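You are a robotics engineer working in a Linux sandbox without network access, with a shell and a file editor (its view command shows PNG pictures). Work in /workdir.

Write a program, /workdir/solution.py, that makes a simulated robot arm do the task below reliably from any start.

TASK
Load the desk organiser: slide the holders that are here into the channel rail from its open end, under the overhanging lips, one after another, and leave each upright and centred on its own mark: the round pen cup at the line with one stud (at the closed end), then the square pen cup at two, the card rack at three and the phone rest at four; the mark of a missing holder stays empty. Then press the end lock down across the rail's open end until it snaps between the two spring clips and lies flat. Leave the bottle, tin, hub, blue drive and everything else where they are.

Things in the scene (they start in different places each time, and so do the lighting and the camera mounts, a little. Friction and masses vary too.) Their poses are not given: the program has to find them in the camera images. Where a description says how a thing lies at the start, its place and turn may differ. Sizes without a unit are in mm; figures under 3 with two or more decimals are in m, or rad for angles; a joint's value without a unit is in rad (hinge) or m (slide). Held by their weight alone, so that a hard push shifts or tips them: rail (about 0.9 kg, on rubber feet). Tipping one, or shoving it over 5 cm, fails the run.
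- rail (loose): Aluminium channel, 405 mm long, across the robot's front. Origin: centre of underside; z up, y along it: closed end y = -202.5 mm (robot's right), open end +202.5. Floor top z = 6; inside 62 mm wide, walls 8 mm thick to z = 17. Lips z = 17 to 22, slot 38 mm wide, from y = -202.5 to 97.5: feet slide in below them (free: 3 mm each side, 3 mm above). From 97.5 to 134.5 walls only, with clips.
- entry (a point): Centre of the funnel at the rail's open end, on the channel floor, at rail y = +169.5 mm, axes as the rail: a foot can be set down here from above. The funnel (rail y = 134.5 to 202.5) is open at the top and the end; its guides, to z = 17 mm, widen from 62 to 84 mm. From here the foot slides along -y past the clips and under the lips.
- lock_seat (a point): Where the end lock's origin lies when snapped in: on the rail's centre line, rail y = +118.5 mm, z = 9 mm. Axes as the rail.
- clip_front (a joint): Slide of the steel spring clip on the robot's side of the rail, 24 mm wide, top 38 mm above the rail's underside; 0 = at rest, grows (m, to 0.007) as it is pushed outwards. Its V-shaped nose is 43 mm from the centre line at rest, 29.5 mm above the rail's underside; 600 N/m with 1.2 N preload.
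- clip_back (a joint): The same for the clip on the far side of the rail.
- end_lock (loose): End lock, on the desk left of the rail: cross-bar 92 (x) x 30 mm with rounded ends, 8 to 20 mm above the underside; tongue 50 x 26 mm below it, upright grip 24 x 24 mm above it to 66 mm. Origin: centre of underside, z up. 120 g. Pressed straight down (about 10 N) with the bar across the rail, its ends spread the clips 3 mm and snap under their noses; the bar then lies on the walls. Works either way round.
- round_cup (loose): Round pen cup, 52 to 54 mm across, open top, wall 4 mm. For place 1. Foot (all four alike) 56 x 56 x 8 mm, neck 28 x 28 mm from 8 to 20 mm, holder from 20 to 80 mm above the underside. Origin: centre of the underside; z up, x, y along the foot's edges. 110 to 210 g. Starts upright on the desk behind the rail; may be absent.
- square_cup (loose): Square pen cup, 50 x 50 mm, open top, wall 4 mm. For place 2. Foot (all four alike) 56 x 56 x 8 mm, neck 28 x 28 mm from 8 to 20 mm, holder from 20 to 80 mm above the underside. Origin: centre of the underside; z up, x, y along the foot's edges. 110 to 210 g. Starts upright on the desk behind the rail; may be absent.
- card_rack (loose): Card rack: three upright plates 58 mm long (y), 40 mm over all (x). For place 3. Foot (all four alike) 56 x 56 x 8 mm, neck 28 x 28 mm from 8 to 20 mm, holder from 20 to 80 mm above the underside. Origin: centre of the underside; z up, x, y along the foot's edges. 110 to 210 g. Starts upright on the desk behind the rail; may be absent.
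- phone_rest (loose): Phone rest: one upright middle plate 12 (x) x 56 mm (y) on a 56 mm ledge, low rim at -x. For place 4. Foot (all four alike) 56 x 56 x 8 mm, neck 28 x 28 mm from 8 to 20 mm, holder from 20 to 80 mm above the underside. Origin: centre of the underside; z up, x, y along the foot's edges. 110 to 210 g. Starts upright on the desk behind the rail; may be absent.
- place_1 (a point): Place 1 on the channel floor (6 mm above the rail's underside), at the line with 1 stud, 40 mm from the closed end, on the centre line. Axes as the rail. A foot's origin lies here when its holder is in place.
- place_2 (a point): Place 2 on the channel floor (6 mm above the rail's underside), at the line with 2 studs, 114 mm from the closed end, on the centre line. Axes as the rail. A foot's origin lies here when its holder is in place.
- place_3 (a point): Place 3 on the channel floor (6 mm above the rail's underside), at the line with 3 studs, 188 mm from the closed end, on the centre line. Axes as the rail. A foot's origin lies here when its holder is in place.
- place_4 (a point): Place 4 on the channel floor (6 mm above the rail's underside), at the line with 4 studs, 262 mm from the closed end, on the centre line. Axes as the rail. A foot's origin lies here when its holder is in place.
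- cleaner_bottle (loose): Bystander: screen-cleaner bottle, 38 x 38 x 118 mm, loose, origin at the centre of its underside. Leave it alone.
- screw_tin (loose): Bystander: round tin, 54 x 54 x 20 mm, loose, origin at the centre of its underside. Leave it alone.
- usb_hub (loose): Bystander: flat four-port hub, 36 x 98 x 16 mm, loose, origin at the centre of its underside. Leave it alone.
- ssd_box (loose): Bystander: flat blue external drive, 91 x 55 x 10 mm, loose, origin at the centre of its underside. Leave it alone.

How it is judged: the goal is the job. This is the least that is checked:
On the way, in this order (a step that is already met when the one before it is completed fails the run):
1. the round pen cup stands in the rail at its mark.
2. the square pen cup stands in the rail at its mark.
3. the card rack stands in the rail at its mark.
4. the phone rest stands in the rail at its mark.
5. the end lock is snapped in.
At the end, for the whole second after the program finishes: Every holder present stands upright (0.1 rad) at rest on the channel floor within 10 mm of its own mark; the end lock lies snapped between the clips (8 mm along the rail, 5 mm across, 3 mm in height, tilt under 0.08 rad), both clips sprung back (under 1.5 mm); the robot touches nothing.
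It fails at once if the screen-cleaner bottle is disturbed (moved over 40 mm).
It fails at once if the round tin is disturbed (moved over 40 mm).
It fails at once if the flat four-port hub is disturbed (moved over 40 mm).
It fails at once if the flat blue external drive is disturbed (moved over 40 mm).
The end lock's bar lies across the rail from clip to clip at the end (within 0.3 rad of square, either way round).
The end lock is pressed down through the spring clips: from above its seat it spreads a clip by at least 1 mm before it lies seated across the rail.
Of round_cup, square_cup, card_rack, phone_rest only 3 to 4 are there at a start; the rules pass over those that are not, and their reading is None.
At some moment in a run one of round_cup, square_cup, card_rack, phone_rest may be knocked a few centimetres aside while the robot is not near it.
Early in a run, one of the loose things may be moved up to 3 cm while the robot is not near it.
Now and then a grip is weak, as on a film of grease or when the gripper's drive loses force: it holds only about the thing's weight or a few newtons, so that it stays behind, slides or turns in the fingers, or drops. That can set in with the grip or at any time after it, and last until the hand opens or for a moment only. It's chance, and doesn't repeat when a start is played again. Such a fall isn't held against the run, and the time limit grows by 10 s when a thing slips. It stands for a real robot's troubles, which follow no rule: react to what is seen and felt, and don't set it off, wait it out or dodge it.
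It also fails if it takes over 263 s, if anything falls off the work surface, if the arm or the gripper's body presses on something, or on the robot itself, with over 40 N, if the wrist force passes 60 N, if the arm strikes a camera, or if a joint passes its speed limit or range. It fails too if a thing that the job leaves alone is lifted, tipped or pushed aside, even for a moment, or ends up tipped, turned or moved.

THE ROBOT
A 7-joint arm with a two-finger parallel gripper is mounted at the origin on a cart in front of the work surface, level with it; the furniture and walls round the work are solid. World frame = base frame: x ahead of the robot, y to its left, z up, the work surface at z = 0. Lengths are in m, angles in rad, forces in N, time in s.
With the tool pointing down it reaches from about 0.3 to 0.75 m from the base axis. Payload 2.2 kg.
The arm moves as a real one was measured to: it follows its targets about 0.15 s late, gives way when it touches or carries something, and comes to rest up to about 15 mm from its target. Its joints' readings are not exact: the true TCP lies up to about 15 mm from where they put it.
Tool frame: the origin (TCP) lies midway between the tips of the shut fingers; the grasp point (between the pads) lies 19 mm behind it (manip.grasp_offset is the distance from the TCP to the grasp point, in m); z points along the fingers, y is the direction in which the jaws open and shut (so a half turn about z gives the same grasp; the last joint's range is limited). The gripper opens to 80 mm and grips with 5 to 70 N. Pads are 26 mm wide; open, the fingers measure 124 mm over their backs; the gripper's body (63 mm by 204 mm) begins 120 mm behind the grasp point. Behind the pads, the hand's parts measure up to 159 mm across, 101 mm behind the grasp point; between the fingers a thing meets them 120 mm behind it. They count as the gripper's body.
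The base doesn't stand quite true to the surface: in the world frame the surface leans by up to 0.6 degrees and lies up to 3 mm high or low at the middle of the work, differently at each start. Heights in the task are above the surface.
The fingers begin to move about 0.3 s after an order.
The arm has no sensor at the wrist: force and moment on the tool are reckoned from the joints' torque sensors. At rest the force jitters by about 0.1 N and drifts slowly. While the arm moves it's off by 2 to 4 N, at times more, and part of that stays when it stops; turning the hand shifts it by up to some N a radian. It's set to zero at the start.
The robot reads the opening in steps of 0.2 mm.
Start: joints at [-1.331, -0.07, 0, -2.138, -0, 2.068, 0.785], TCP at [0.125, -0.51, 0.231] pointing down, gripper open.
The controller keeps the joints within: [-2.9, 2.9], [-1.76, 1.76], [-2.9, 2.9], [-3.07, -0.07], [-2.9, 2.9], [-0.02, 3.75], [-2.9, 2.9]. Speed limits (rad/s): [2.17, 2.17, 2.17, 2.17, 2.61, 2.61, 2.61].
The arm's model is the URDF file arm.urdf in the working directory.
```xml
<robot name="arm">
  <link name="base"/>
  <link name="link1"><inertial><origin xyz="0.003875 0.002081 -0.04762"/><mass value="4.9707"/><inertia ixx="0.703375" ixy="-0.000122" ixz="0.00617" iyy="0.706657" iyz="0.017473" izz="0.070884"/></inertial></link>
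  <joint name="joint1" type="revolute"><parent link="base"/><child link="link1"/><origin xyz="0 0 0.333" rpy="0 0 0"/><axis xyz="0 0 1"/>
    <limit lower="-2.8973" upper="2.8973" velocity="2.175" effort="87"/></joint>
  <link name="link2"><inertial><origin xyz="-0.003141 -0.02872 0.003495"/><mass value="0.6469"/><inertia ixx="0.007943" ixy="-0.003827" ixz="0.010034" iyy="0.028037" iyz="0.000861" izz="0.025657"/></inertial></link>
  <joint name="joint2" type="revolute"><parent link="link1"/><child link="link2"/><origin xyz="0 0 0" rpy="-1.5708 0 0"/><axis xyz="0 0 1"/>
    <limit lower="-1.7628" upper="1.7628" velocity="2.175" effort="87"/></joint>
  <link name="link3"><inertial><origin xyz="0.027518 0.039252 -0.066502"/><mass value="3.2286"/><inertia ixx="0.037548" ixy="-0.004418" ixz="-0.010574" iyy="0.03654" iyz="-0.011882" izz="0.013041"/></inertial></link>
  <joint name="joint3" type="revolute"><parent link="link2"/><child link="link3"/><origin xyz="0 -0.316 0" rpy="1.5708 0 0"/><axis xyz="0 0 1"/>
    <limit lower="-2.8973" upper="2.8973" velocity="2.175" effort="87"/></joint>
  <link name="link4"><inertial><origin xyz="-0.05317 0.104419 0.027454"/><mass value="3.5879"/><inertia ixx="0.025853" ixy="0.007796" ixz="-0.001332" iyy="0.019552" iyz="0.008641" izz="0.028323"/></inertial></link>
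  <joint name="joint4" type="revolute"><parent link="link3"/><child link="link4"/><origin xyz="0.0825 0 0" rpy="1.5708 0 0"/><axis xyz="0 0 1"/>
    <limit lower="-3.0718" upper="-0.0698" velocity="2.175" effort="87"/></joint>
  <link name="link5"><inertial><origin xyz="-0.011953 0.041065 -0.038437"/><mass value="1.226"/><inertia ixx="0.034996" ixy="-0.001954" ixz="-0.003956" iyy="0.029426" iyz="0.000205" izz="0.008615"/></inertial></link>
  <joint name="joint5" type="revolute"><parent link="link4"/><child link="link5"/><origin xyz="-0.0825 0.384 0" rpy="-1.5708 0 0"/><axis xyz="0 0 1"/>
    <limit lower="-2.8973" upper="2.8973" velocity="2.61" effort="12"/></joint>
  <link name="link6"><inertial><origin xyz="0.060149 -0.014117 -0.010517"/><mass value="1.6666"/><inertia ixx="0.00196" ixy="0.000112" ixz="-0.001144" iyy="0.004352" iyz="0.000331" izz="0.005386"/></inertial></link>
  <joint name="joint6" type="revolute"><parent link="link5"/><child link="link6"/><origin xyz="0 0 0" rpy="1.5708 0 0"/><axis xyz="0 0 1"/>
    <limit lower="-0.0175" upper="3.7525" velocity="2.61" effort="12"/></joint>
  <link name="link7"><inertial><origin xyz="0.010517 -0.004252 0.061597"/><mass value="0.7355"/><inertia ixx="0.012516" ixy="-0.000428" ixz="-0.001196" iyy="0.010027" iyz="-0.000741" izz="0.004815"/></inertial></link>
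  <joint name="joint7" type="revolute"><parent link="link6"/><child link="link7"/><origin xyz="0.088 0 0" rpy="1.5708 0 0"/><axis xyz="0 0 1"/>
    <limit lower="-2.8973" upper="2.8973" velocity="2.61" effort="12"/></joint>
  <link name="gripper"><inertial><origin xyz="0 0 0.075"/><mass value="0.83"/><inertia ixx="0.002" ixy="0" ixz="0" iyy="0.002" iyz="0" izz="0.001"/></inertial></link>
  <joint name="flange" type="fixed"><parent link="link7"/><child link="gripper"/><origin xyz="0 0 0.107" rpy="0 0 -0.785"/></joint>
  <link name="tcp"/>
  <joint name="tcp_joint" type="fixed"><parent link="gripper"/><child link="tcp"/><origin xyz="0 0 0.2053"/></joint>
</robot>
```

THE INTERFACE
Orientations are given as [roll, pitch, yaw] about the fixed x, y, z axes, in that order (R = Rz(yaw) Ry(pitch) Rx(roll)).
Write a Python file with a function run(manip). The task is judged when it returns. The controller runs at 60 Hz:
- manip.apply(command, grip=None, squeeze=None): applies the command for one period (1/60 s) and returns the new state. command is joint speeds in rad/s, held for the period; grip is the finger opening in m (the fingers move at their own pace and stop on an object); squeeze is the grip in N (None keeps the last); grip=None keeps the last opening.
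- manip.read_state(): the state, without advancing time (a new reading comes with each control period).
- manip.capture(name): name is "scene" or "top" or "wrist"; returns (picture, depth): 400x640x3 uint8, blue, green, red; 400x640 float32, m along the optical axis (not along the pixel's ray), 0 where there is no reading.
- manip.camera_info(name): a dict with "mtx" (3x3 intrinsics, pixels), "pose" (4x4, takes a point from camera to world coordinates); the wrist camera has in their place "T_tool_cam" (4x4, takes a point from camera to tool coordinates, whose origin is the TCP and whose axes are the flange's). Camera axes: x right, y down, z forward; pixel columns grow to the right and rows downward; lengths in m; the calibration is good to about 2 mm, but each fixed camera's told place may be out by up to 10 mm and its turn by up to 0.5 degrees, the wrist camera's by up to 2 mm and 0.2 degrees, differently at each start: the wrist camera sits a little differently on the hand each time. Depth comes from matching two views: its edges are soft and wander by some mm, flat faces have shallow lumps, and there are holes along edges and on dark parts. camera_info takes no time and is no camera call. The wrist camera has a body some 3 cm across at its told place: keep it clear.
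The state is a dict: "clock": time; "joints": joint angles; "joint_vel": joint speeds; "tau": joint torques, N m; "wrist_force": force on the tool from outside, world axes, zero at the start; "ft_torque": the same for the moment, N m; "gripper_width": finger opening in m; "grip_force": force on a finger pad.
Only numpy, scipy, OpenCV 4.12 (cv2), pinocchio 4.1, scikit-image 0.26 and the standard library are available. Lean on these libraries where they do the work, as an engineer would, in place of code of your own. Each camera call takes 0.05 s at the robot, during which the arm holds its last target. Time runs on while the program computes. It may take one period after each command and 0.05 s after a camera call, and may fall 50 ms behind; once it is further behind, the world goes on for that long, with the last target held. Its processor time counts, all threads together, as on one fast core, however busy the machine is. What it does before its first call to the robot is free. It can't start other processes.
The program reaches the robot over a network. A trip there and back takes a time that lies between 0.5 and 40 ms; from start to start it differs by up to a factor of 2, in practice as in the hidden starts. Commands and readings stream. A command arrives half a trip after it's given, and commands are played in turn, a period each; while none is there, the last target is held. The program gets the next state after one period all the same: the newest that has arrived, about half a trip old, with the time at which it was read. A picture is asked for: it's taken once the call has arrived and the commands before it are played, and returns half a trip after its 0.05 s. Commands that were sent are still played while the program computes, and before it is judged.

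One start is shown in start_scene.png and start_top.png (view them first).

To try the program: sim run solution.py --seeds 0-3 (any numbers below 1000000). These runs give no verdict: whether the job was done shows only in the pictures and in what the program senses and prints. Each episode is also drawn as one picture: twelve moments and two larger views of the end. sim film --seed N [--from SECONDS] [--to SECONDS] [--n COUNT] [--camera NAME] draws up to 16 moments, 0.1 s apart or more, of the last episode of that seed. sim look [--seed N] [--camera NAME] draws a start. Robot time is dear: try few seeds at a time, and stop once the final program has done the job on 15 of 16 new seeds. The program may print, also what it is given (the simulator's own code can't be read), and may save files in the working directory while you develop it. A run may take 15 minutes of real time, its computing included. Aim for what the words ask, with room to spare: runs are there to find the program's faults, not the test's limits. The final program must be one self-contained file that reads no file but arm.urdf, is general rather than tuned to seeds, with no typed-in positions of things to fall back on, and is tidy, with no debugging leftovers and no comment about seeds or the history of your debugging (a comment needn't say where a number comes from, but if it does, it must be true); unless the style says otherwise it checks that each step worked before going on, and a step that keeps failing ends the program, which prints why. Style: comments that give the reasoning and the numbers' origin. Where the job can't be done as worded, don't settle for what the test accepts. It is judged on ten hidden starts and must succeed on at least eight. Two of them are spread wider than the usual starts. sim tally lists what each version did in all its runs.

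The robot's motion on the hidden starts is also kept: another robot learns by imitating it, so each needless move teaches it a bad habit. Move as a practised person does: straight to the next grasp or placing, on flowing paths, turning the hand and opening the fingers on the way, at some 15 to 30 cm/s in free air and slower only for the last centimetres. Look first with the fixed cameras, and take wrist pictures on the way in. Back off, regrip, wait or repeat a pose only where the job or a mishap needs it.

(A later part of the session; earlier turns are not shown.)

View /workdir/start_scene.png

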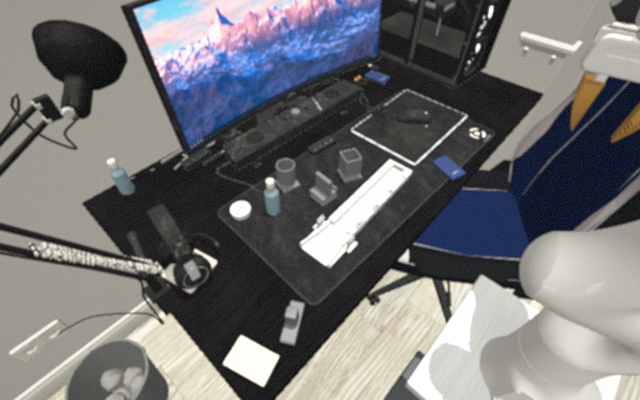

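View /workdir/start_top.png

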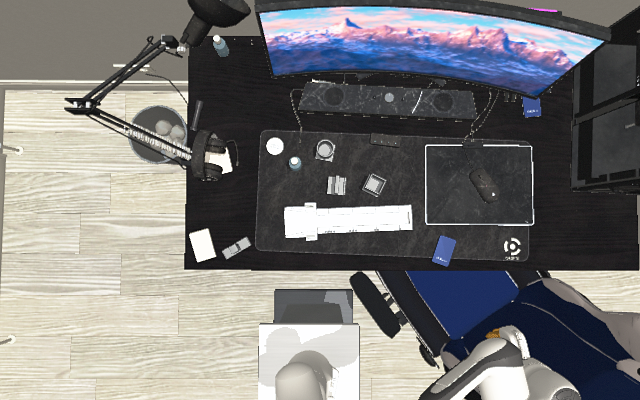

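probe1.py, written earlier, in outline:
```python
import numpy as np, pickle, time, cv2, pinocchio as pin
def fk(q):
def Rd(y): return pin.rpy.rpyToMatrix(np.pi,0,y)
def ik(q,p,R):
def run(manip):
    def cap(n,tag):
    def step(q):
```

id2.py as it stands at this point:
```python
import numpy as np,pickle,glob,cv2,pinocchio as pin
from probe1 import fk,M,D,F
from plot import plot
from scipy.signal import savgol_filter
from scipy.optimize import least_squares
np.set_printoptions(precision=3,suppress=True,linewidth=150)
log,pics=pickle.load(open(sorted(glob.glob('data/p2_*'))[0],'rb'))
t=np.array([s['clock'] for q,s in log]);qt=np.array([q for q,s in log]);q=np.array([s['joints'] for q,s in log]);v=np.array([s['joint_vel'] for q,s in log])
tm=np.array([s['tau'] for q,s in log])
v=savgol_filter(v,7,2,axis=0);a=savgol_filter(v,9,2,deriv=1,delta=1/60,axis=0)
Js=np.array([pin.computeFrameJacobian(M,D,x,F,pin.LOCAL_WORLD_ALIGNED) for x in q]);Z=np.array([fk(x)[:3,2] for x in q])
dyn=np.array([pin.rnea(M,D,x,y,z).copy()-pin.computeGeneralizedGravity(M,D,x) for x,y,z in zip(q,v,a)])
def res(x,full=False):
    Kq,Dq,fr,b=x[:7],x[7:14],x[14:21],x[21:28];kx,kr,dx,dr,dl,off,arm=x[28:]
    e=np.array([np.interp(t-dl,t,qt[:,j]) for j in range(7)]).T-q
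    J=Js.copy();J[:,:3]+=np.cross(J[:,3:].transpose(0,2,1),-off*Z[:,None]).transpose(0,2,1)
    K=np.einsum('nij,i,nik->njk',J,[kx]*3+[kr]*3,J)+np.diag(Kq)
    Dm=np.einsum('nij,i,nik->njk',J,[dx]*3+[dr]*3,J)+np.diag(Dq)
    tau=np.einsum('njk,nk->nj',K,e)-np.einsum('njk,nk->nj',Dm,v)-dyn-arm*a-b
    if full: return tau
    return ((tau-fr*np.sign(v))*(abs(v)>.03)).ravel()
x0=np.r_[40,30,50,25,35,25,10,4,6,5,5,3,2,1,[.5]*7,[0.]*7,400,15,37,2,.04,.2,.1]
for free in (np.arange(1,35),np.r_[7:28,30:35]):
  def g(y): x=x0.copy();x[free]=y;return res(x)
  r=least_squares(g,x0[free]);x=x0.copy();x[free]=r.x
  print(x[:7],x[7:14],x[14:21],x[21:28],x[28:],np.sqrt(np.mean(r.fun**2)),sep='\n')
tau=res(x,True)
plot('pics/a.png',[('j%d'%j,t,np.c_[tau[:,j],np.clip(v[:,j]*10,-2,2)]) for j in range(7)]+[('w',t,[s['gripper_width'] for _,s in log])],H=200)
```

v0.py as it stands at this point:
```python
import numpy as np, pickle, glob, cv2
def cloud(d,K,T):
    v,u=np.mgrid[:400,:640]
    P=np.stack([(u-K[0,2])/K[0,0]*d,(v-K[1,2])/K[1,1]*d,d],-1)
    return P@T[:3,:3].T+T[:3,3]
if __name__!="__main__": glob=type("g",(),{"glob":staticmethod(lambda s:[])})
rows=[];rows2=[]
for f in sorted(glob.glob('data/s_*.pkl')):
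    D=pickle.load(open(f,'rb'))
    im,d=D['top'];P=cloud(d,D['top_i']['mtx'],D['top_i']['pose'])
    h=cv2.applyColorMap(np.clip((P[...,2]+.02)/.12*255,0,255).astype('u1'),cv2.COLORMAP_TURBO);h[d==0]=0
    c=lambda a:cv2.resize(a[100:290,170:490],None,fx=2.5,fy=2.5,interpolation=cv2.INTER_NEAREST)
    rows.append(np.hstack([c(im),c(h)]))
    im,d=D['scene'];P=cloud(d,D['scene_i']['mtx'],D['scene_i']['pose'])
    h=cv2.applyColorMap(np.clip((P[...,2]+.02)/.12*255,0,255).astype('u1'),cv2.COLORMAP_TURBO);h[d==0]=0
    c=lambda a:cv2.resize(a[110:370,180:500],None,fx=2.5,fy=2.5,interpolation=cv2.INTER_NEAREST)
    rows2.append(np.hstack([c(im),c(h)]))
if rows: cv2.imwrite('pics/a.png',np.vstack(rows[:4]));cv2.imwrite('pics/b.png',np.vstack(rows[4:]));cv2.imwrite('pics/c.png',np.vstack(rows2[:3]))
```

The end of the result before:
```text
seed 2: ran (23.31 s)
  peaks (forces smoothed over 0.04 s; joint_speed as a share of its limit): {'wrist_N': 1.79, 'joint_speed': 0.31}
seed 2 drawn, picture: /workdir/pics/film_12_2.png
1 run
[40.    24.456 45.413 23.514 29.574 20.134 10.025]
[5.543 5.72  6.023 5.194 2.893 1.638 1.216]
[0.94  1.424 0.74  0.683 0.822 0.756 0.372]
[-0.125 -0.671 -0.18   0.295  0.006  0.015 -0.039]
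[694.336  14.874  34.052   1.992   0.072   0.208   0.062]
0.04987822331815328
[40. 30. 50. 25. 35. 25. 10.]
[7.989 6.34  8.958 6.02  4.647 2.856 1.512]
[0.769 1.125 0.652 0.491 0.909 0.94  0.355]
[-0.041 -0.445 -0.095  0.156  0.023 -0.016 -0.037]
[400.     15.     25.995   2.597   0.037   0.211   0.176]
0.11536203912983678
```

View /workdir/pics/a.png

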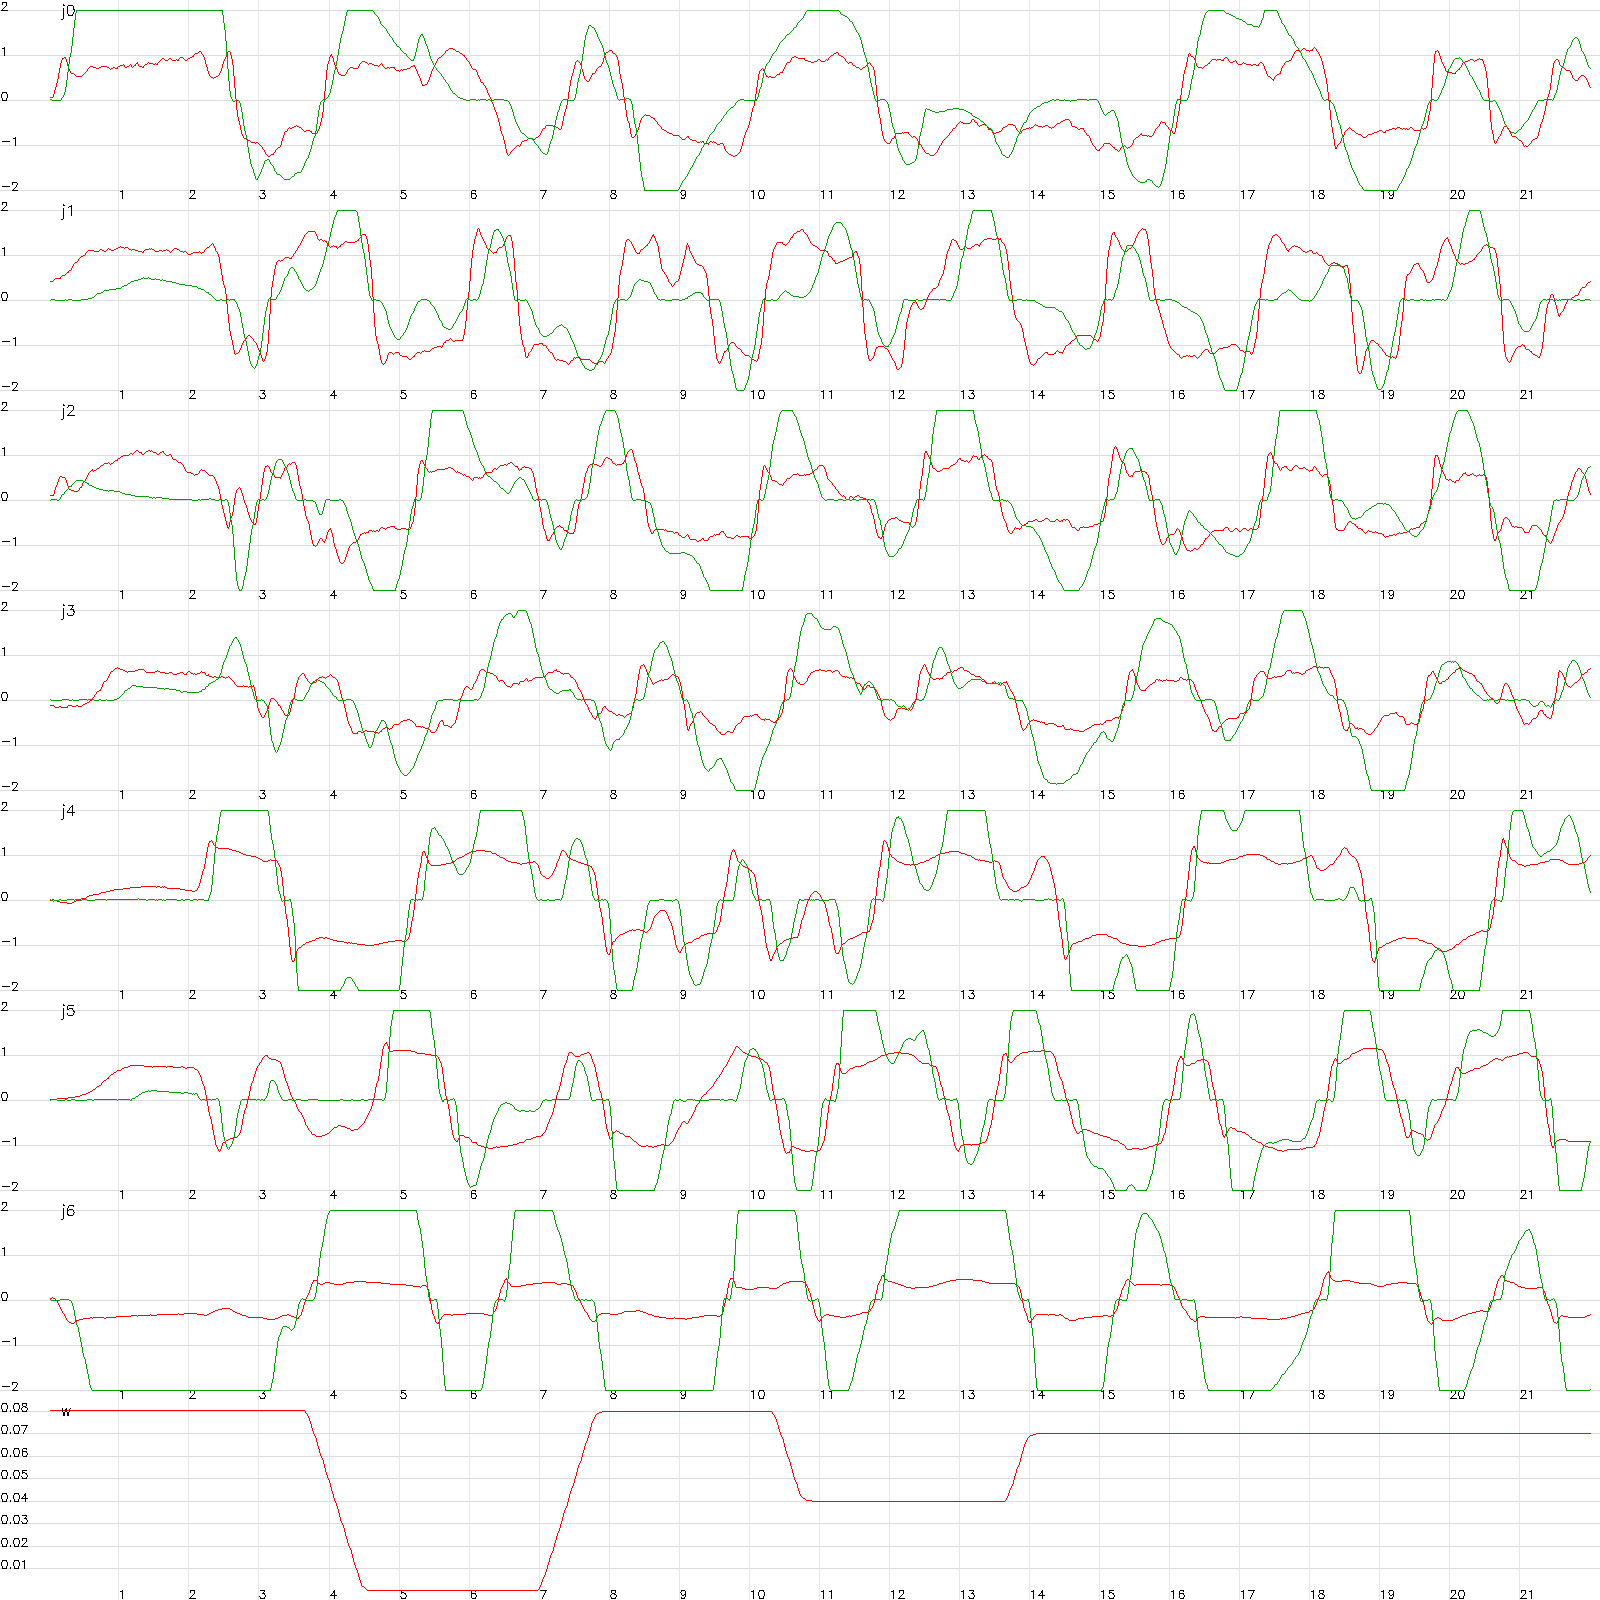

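```bash
cd /workdir; sed -i 's/,400,15,37,2,.04/,750,15,37,2,.04/' id2.py; python3 id2.py | tail -6
cat > v3.py <<'E'
import numpy as np,pickle,glob,cv2,pinocchio as pin
from probe1 import fk
from v0 import cloud
np.set_printoptions(precision=1,suppress=True,linewidth=200)
log,pics=pickle.load(open(sorted(glob.glob('data/p1_*'))[0],'rb'))
w=[c for c in pics if c['n']=='wrist']
def lev(c):
    P=cloud(c['d'],c['i']['mtx'],fk(c['s1']['joints'])@c['i']['T_tool_cam'])
    m=(c['d']>0)&(abs(P[...,2])<.02)&(P[...,1]<.17)&(P[...,1]>-.35)&(P[...,0]>.4)&(P[...,0]<.73);Q=P[m]
    for th in(.02,.008,.004,.002,.001,.001):
        A=np.c_[Q[:,:2],np.ones(len(Q))];x=np.linalg.lstsq(A,Q[:,2],rcond=None)[0];Q=Q[abs(A@x-Q[:,2])<th]
    print(c['tag'],x[:2]*57.3,(x@[.5,0,1])*1e3)
    n=np.r_[-x[:2],1];n/=np.linalg.norm(n);R=pin.Quaternion.FromTwoVectors(n,np.array([0,0,1.])).matrix()
    o=np.array([.5,0,x@[.5,0,1]]);return (P-o)@R.T+[.5,0,0]
L=[lev(c) for c in w]
print(L[6][100,255:395,2]*1e3)
def ortho(P,c,x0,y0,S,res=.0005,zr=(-.005,.045)):
    Q=P[c['d']>0];Q=Q[Q[:,2]<.09];im=np.zeros((int(S[0]/res),int(S[1]/res),3),'u1')
    Q=Q[np.argsort(Q[:,2])]
    i=((x0-Q[:,0])/res).astype(int);j=((y0-Q[:,1])/res).astype(int);ok=(i>=0)&(i<im.shape[0]-1)&(j>=0)&(j<im.shape[1]-1)
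    col=cv2.applyColorMap(np.clip((Q[ok,2]-zr[0])/(zr[1]-zr[0])*255,0,255).astype('u1')[:,None],cv2.COLORMAP_TURBO)[:,0]
    for a in(0,1):
      for b in (0,1): im[i[ok]+a,j[ok]+b]=col
    return im
cv2.imwrite('pics/a.png',np.vstack([ortho(L[k],w[k],.56,.22,(.17,.5),res=.00033) for k in (5,6,2)]))
c=lambda k,r,cc:cv2.resize(w[k]['im'][r:r+150,cc:cc+200],None,fx=4,fy=4,interpolation=cv2.INTER_CUBIC)
cv2.imwrite('pics/b.png',np.vstack([np.hstack([c(5,80,240),c(5,70,440)]),np.hstack([c(2,100,90),c(16,80,240)])]))
E
python3 v3.py
```

View /workdir/pics/a.png

View /workdir/pics/b.png

```text
[40. 30. 50. 25. 35. 25. 10.]
[5.336 6.591 6.266 5.495 3.297 1.981 1.171]
[0.989 1.575 0.798 0.734 0.929 0.888 0.375]
[-0.139 -0.741 -0.198  0.32   0.008  0.006 -0.04 ]
[750.     15.     33.164   1.907   0.078   0.207   0.053]
0.05513343114329275
a [-0.1 -0.5] 10.090317085167738
b [-0.1 -0.6] 11.171423108898395
c [ 0.3 -0.6] 13.421887003659327
d [ 0.5 -0.3] 14.41187958552325
e [ 0.3 -0.7] 14.637442168192942
f [ 0.1 -0.4] 12.174502021004574
g [ 0.  -0.4] 10.278239657964514
mvh [-0.3 -0.4] 10.087672097977842
mvh [-0.2 -0.4] 12.857847129820756
mvh [ 0.4 -0.6] 14.263776765386215
h [ 0.3 -0.6] 14.49794925136656
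i [ 0.3 -0.6] 14.451643559146046
i [ 0.3 -0.6] 14.545922910057152
i [ 0.3 -0.6] 14.649414979249775
i [ 0.3 -0.6] 14.54632283954564
i [ 0.3 -0.6] 14.566044066830699
j [0.7 0. ] 14.790776980656226
k [ 0.2 -0.1] 13.884278403252255
[ -1.3  -1.3  -1.2  -0.8  -0.2   0.9   0.1  -0.5   0.3  -0.3  -0.5   0.    3.   18.1  20.9  20.9  20.   20.9  20.7  20.6  21.   20.7  21.7  20.4  22.2  21.1  21.2  20.2  20.3  22.1  20.8  21.6  19.8
  20.5  21.3  20.6  21.7  21.5  21.1  20.5  17.8   5.5   5.2   6.1   4.6   5.    5.3   4.8   4.    5.1   5.1   5.7   4.1   4.8   3.9   4.9   5.    3.8   4.3   5.5   4.4   5.4   4.6   4.4   4.6   5.4
   5.7   5.6   3.9   4.8   5.8   5.3   4.2   4.8   5.4   3.9   5.4   4.7   3.5   4.8   5.    4.6   4.5   3.7   5.    4.6   4.9   3.9   4.3   5.5   6.2   4.7   6.3   5.9   9.9  17.7  21.3  20.  244.9
  19.4  21.8  21.4  21.2  21.6  20.1  20.5  21.4  22.1  20.3  20.5  21.3  20.5  19.8  19.7  20.4  21.1  22.6  21.4  20.3  21.   20.7  20.   15.4   2.7  -1.   -0.1  -1.3   0.3   0.2  -1.2  -1.4  -0.
   0.1   1.3  -1.   -0.5   0.   -1.1  -0.8  -1.1]
```

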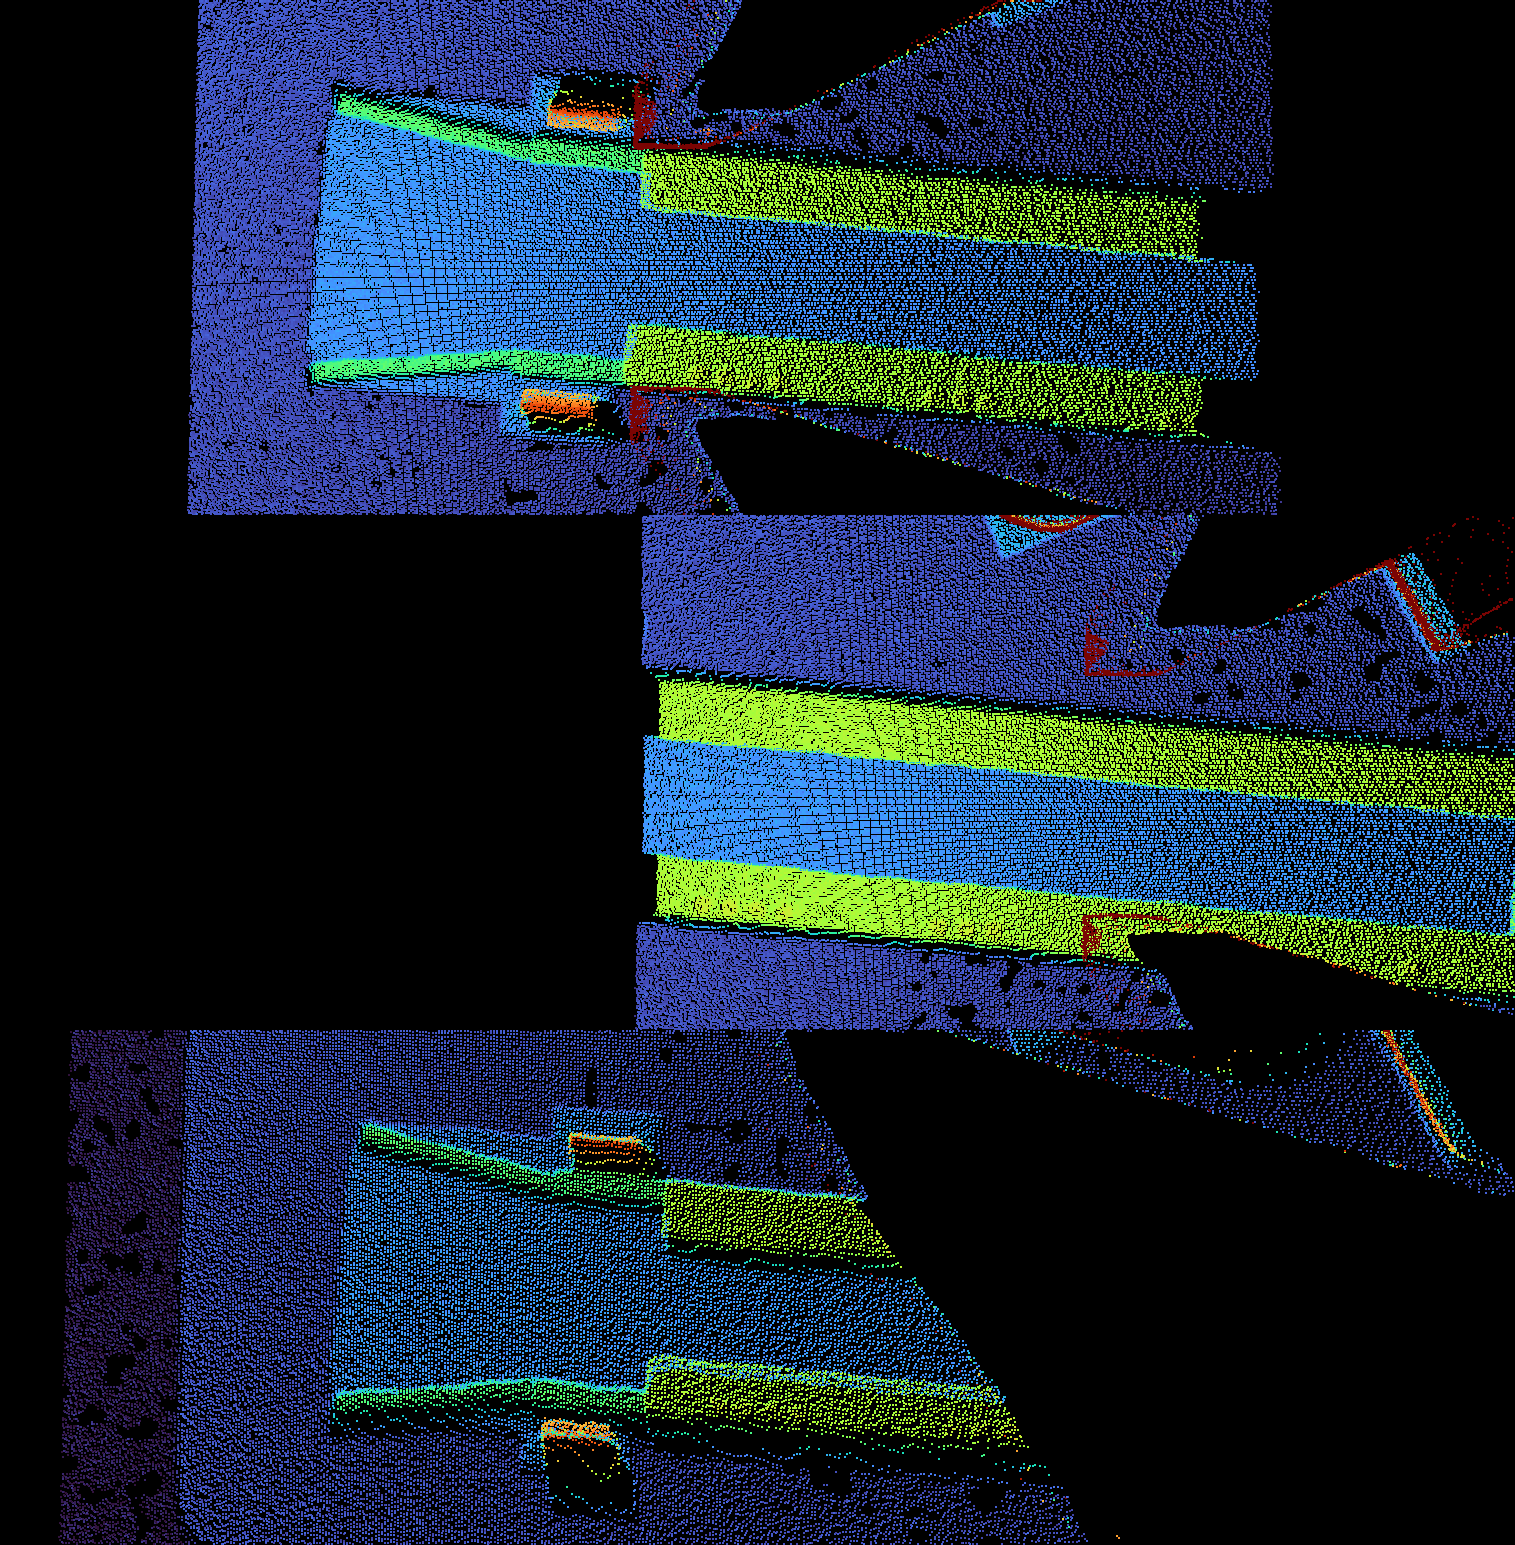

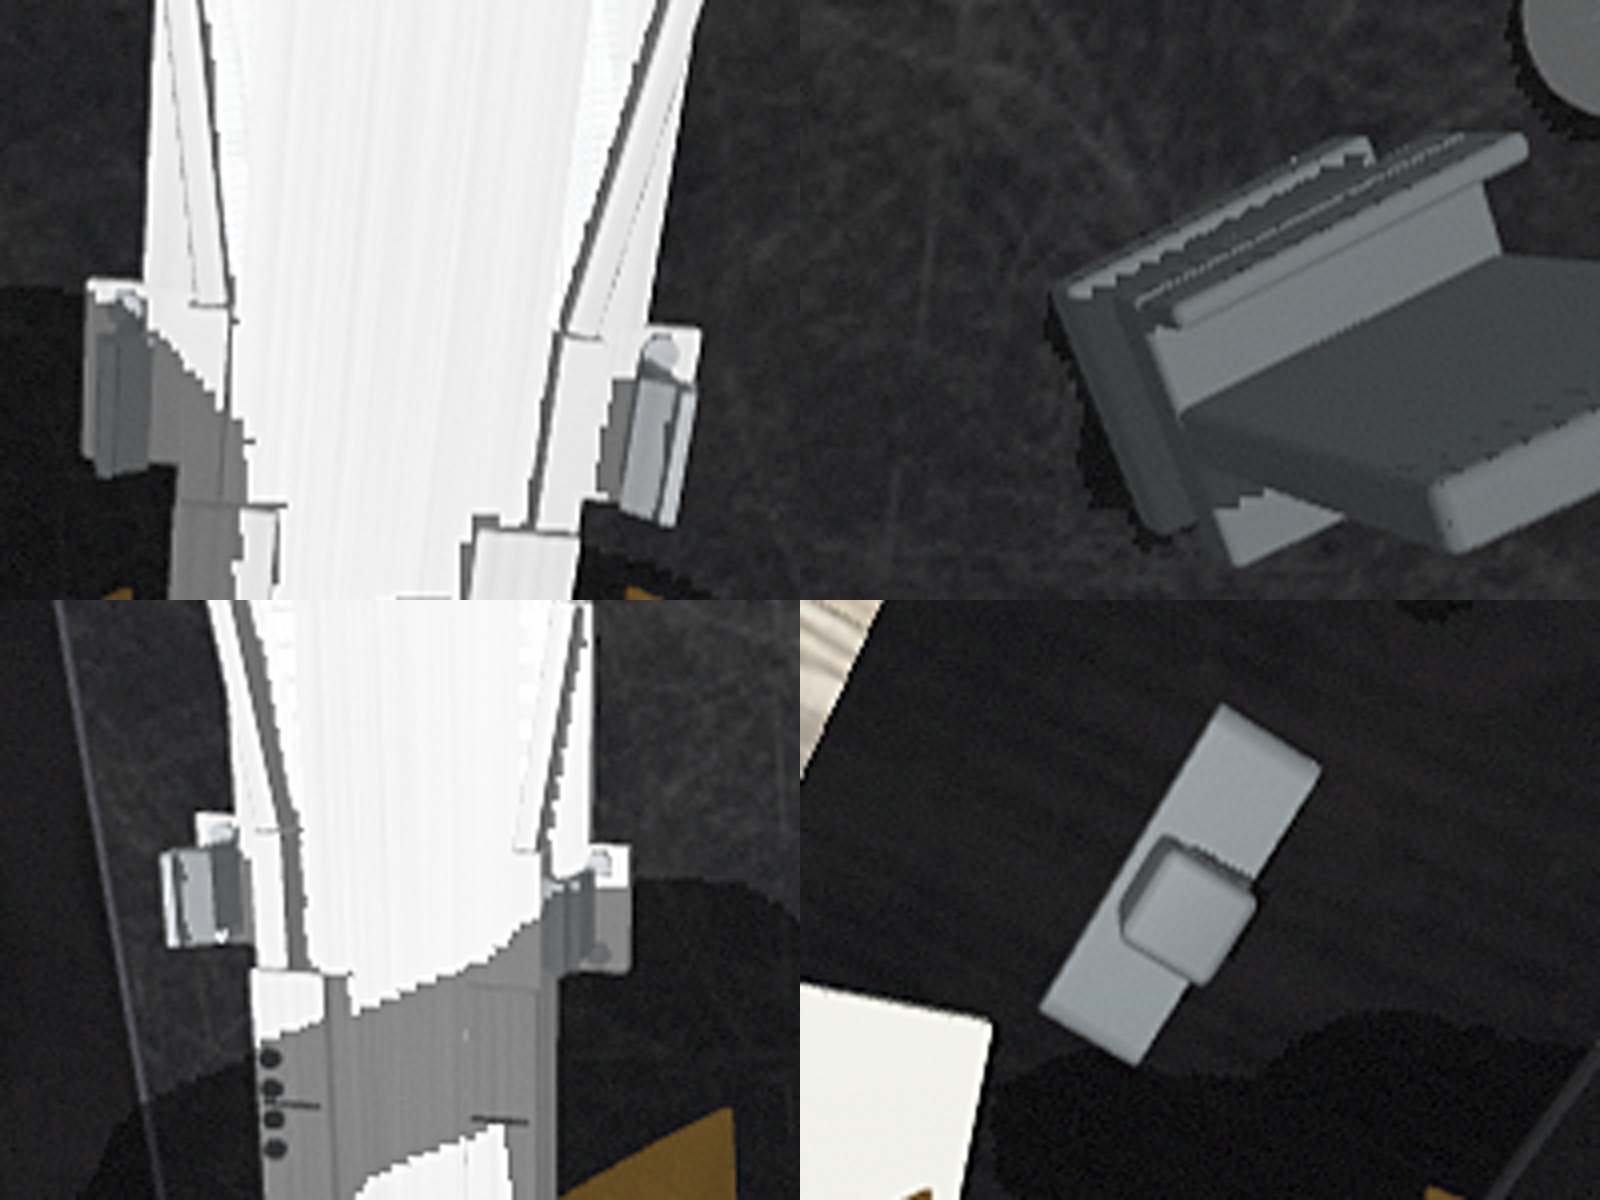

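```bash
cd /workdir; cat > v4.py <<'E'
exec(open('v3.py').read().split("print(L[6]")[0].replace("print(c['tag']","(c['tag']").replace("[0],'rb'","[int(__import__('sys').argv[1])],'rb'"))
import sys
def clean(k):
    d=w[k]['d'];r=cv2.dilate(d,np.ones((3,3)))-cv2.erode(d,np.ones((3,3)));return L[k][(d>0)&(r<.012)]+[0,0,.001]
def draw(Q,ax,S=8,zr=(-5,90),xr=(-50,50)):
    im=np.full(((zr[1]-zr[0])*S,(xr[1]-xr[0])*S,3),255,'u1')
    for v in range(-200,200,10):
        cv2.line(im,((v-xr[0])*S,0),((v-xr[0])*S,9999),(200,200,200));cv2.line(im,(0,(zr[1]-v)*S),(9999,(zr[1]-v)*S),(200,200,200))
        cv2.putText(im,str(v),((v-xr[0])*S,10),0,.4,(0,0,255));cv2.putText(im,str(v),(0,(zr[1]-v)*S),0,.4,(0,0,255))
    i=((zr[1]-Q[:,ax[1]]*1e3)*S).astype(int);j=((Q[:,ax[0]]*1e3-xr[0])*S).astype(int);ok=(i>=0)&(j>=0)&(i<im.shape[0])&(j<im.shape[1]);im[i[ok],j[ok]]=0
    return im
def obj(ks,c):
    out=[]
    for k in ks:
        Q=clean(k);Q=Q[(np.linalg.norm(Q[:,:2]-c,axis=1)<.055)&(Q[:,2]<.085)]
        t=Q[Q[:,2]>.076]
        if len(t)<60: continue
        (cx,cy),(a,b),an=cv2.minAreaRect((t[:,:2]*1e3).astype('f4'));print(k,cx,cy,a,b,an)
        if a>b: an+=90
        an=np.radians(an%180);R=np.array([[np.cos(an),-np.sin(an),0],[np.sin(an),np.cos(an),0],[0,0,1]]);out.append((Q-[cx/1e3,cy/1e3,0])@R)
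    return np.vstack(out)
Q=clean(0);Q=Q[(Q[:,2]>.07)&(Q[:,2]<.085)&(Q[:,0]<.78)]
from scipy.cluster.hierarchy import fclusterdata
Q=np.vstack([Q,(lambda Q:Q[(Q[:,2]>.07)&(Q[:,2]<.085)&(Q[:,0]<.76)])(clean(1))])[::5]
l=fclusterdata(Q[:,:2],.02,'distance');ims=[]
for i in set(l):
    if (l==i).sum()>40:
        c=Q[l==i,:2].mean(0);print(c);ims.append(draw(obj((0,1,2,6),c),(0,2),S=6))
c=w[4];P=cloud(c['d'],c['i']['mtx'],c['i']['T_tool_cam'])[c['d']>0];P=P[P[:,2]<.01]*[1,1,-1]
ims+= [draw(P,(1,2),S=6,xr=(-10,90)),draw(P,(0,2),S=6)]
while len(ims)%3: ims.append(ims[0]*0)
cv2.imwrite('pics/a.png',np.vstack([np.hstack(ims[i:i+3]) for i in range(0,len(ims),3)]))
if sys.argv[1]=='0':
  Q=clean(5);t=Q[(abs(Q[:,2]-.022)<.002)&(abs(Q[:,0]-.48)<.06)&(Q[:,1]<.05)];an=-np.arctan(np.polyfit(t[:,1],t[:,0],1)[0])
  R=np.array([[np.cos(an),-np.sin(an),0],[np.sin(an),np.cos(an),0],[0,0,1]]);t=t@R;o=[(np.percentile(t[:,0],2)+np.percentile(t[:,0],98))/2,np.percentile(t[:,1],99.9)-.0975,0];Q=Q@R-o
  cv2.imwrite('pics/b.png',np.hstack([draw(Q[(Q[:,2]>.004)&(Q[:,2]<.045)],(0,1),S=6,zr=(80,210),xr=(-70,70)),draw(Q[(abs(Q[:,1]-.1185)<.012)],(0,2),S=6,zr=(-10,120),xr=(-70,70))]))
E
python3 v4.py 0
```

View /workdir/pics/a.png

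View /workdir/pics/b.png

```text
[0.6 0. ]
0 624.8551025390625 38.39305877685547 49.52699661254883 11.387299537658691 30.226669311523438
1 609.917236328125 26.252788543701172 6.78908109664917 11.82659912109375 47.10463333129883
2 638.1736450195312 41.316375732421875 52.49516677856445 10.890775680541992 29.188251495361328
[ 0.7 -0.1]
1 703.9674072265625 -77.68905639648438 19.298057556152344 54.899505615234375 43.74250411987305
[ 0.6 -0.1]
0 575.58349609375 -132.24740600585938 48.7951545715332 50.7369499206543 25.16312599182129
1 579.4248046875 -132.8051300048828 51.39204406738281 49.29987335205078 14.556598663330078
2 586.3074340820312 -130.2031707763672 52.2364501953125 48.999351501464844 71.12649536132812
6 581.2203979492188 -125.75228881835938 51.05744934082031 52.484535217285156 65.15817260742188
[ 0.5 -0.3]
0 541.4529418945312 -268.795654296875 47.877662658691406 46.57109069824219 30.00033950805664
1 544.21435546875 -269.4015808105469 49.12799072265625 48.7636833190918 26.937164306640625
6 529.8028564453125 -248.22377014160156 34.593833923339844 14.661275863647461 52.692447662353516
```

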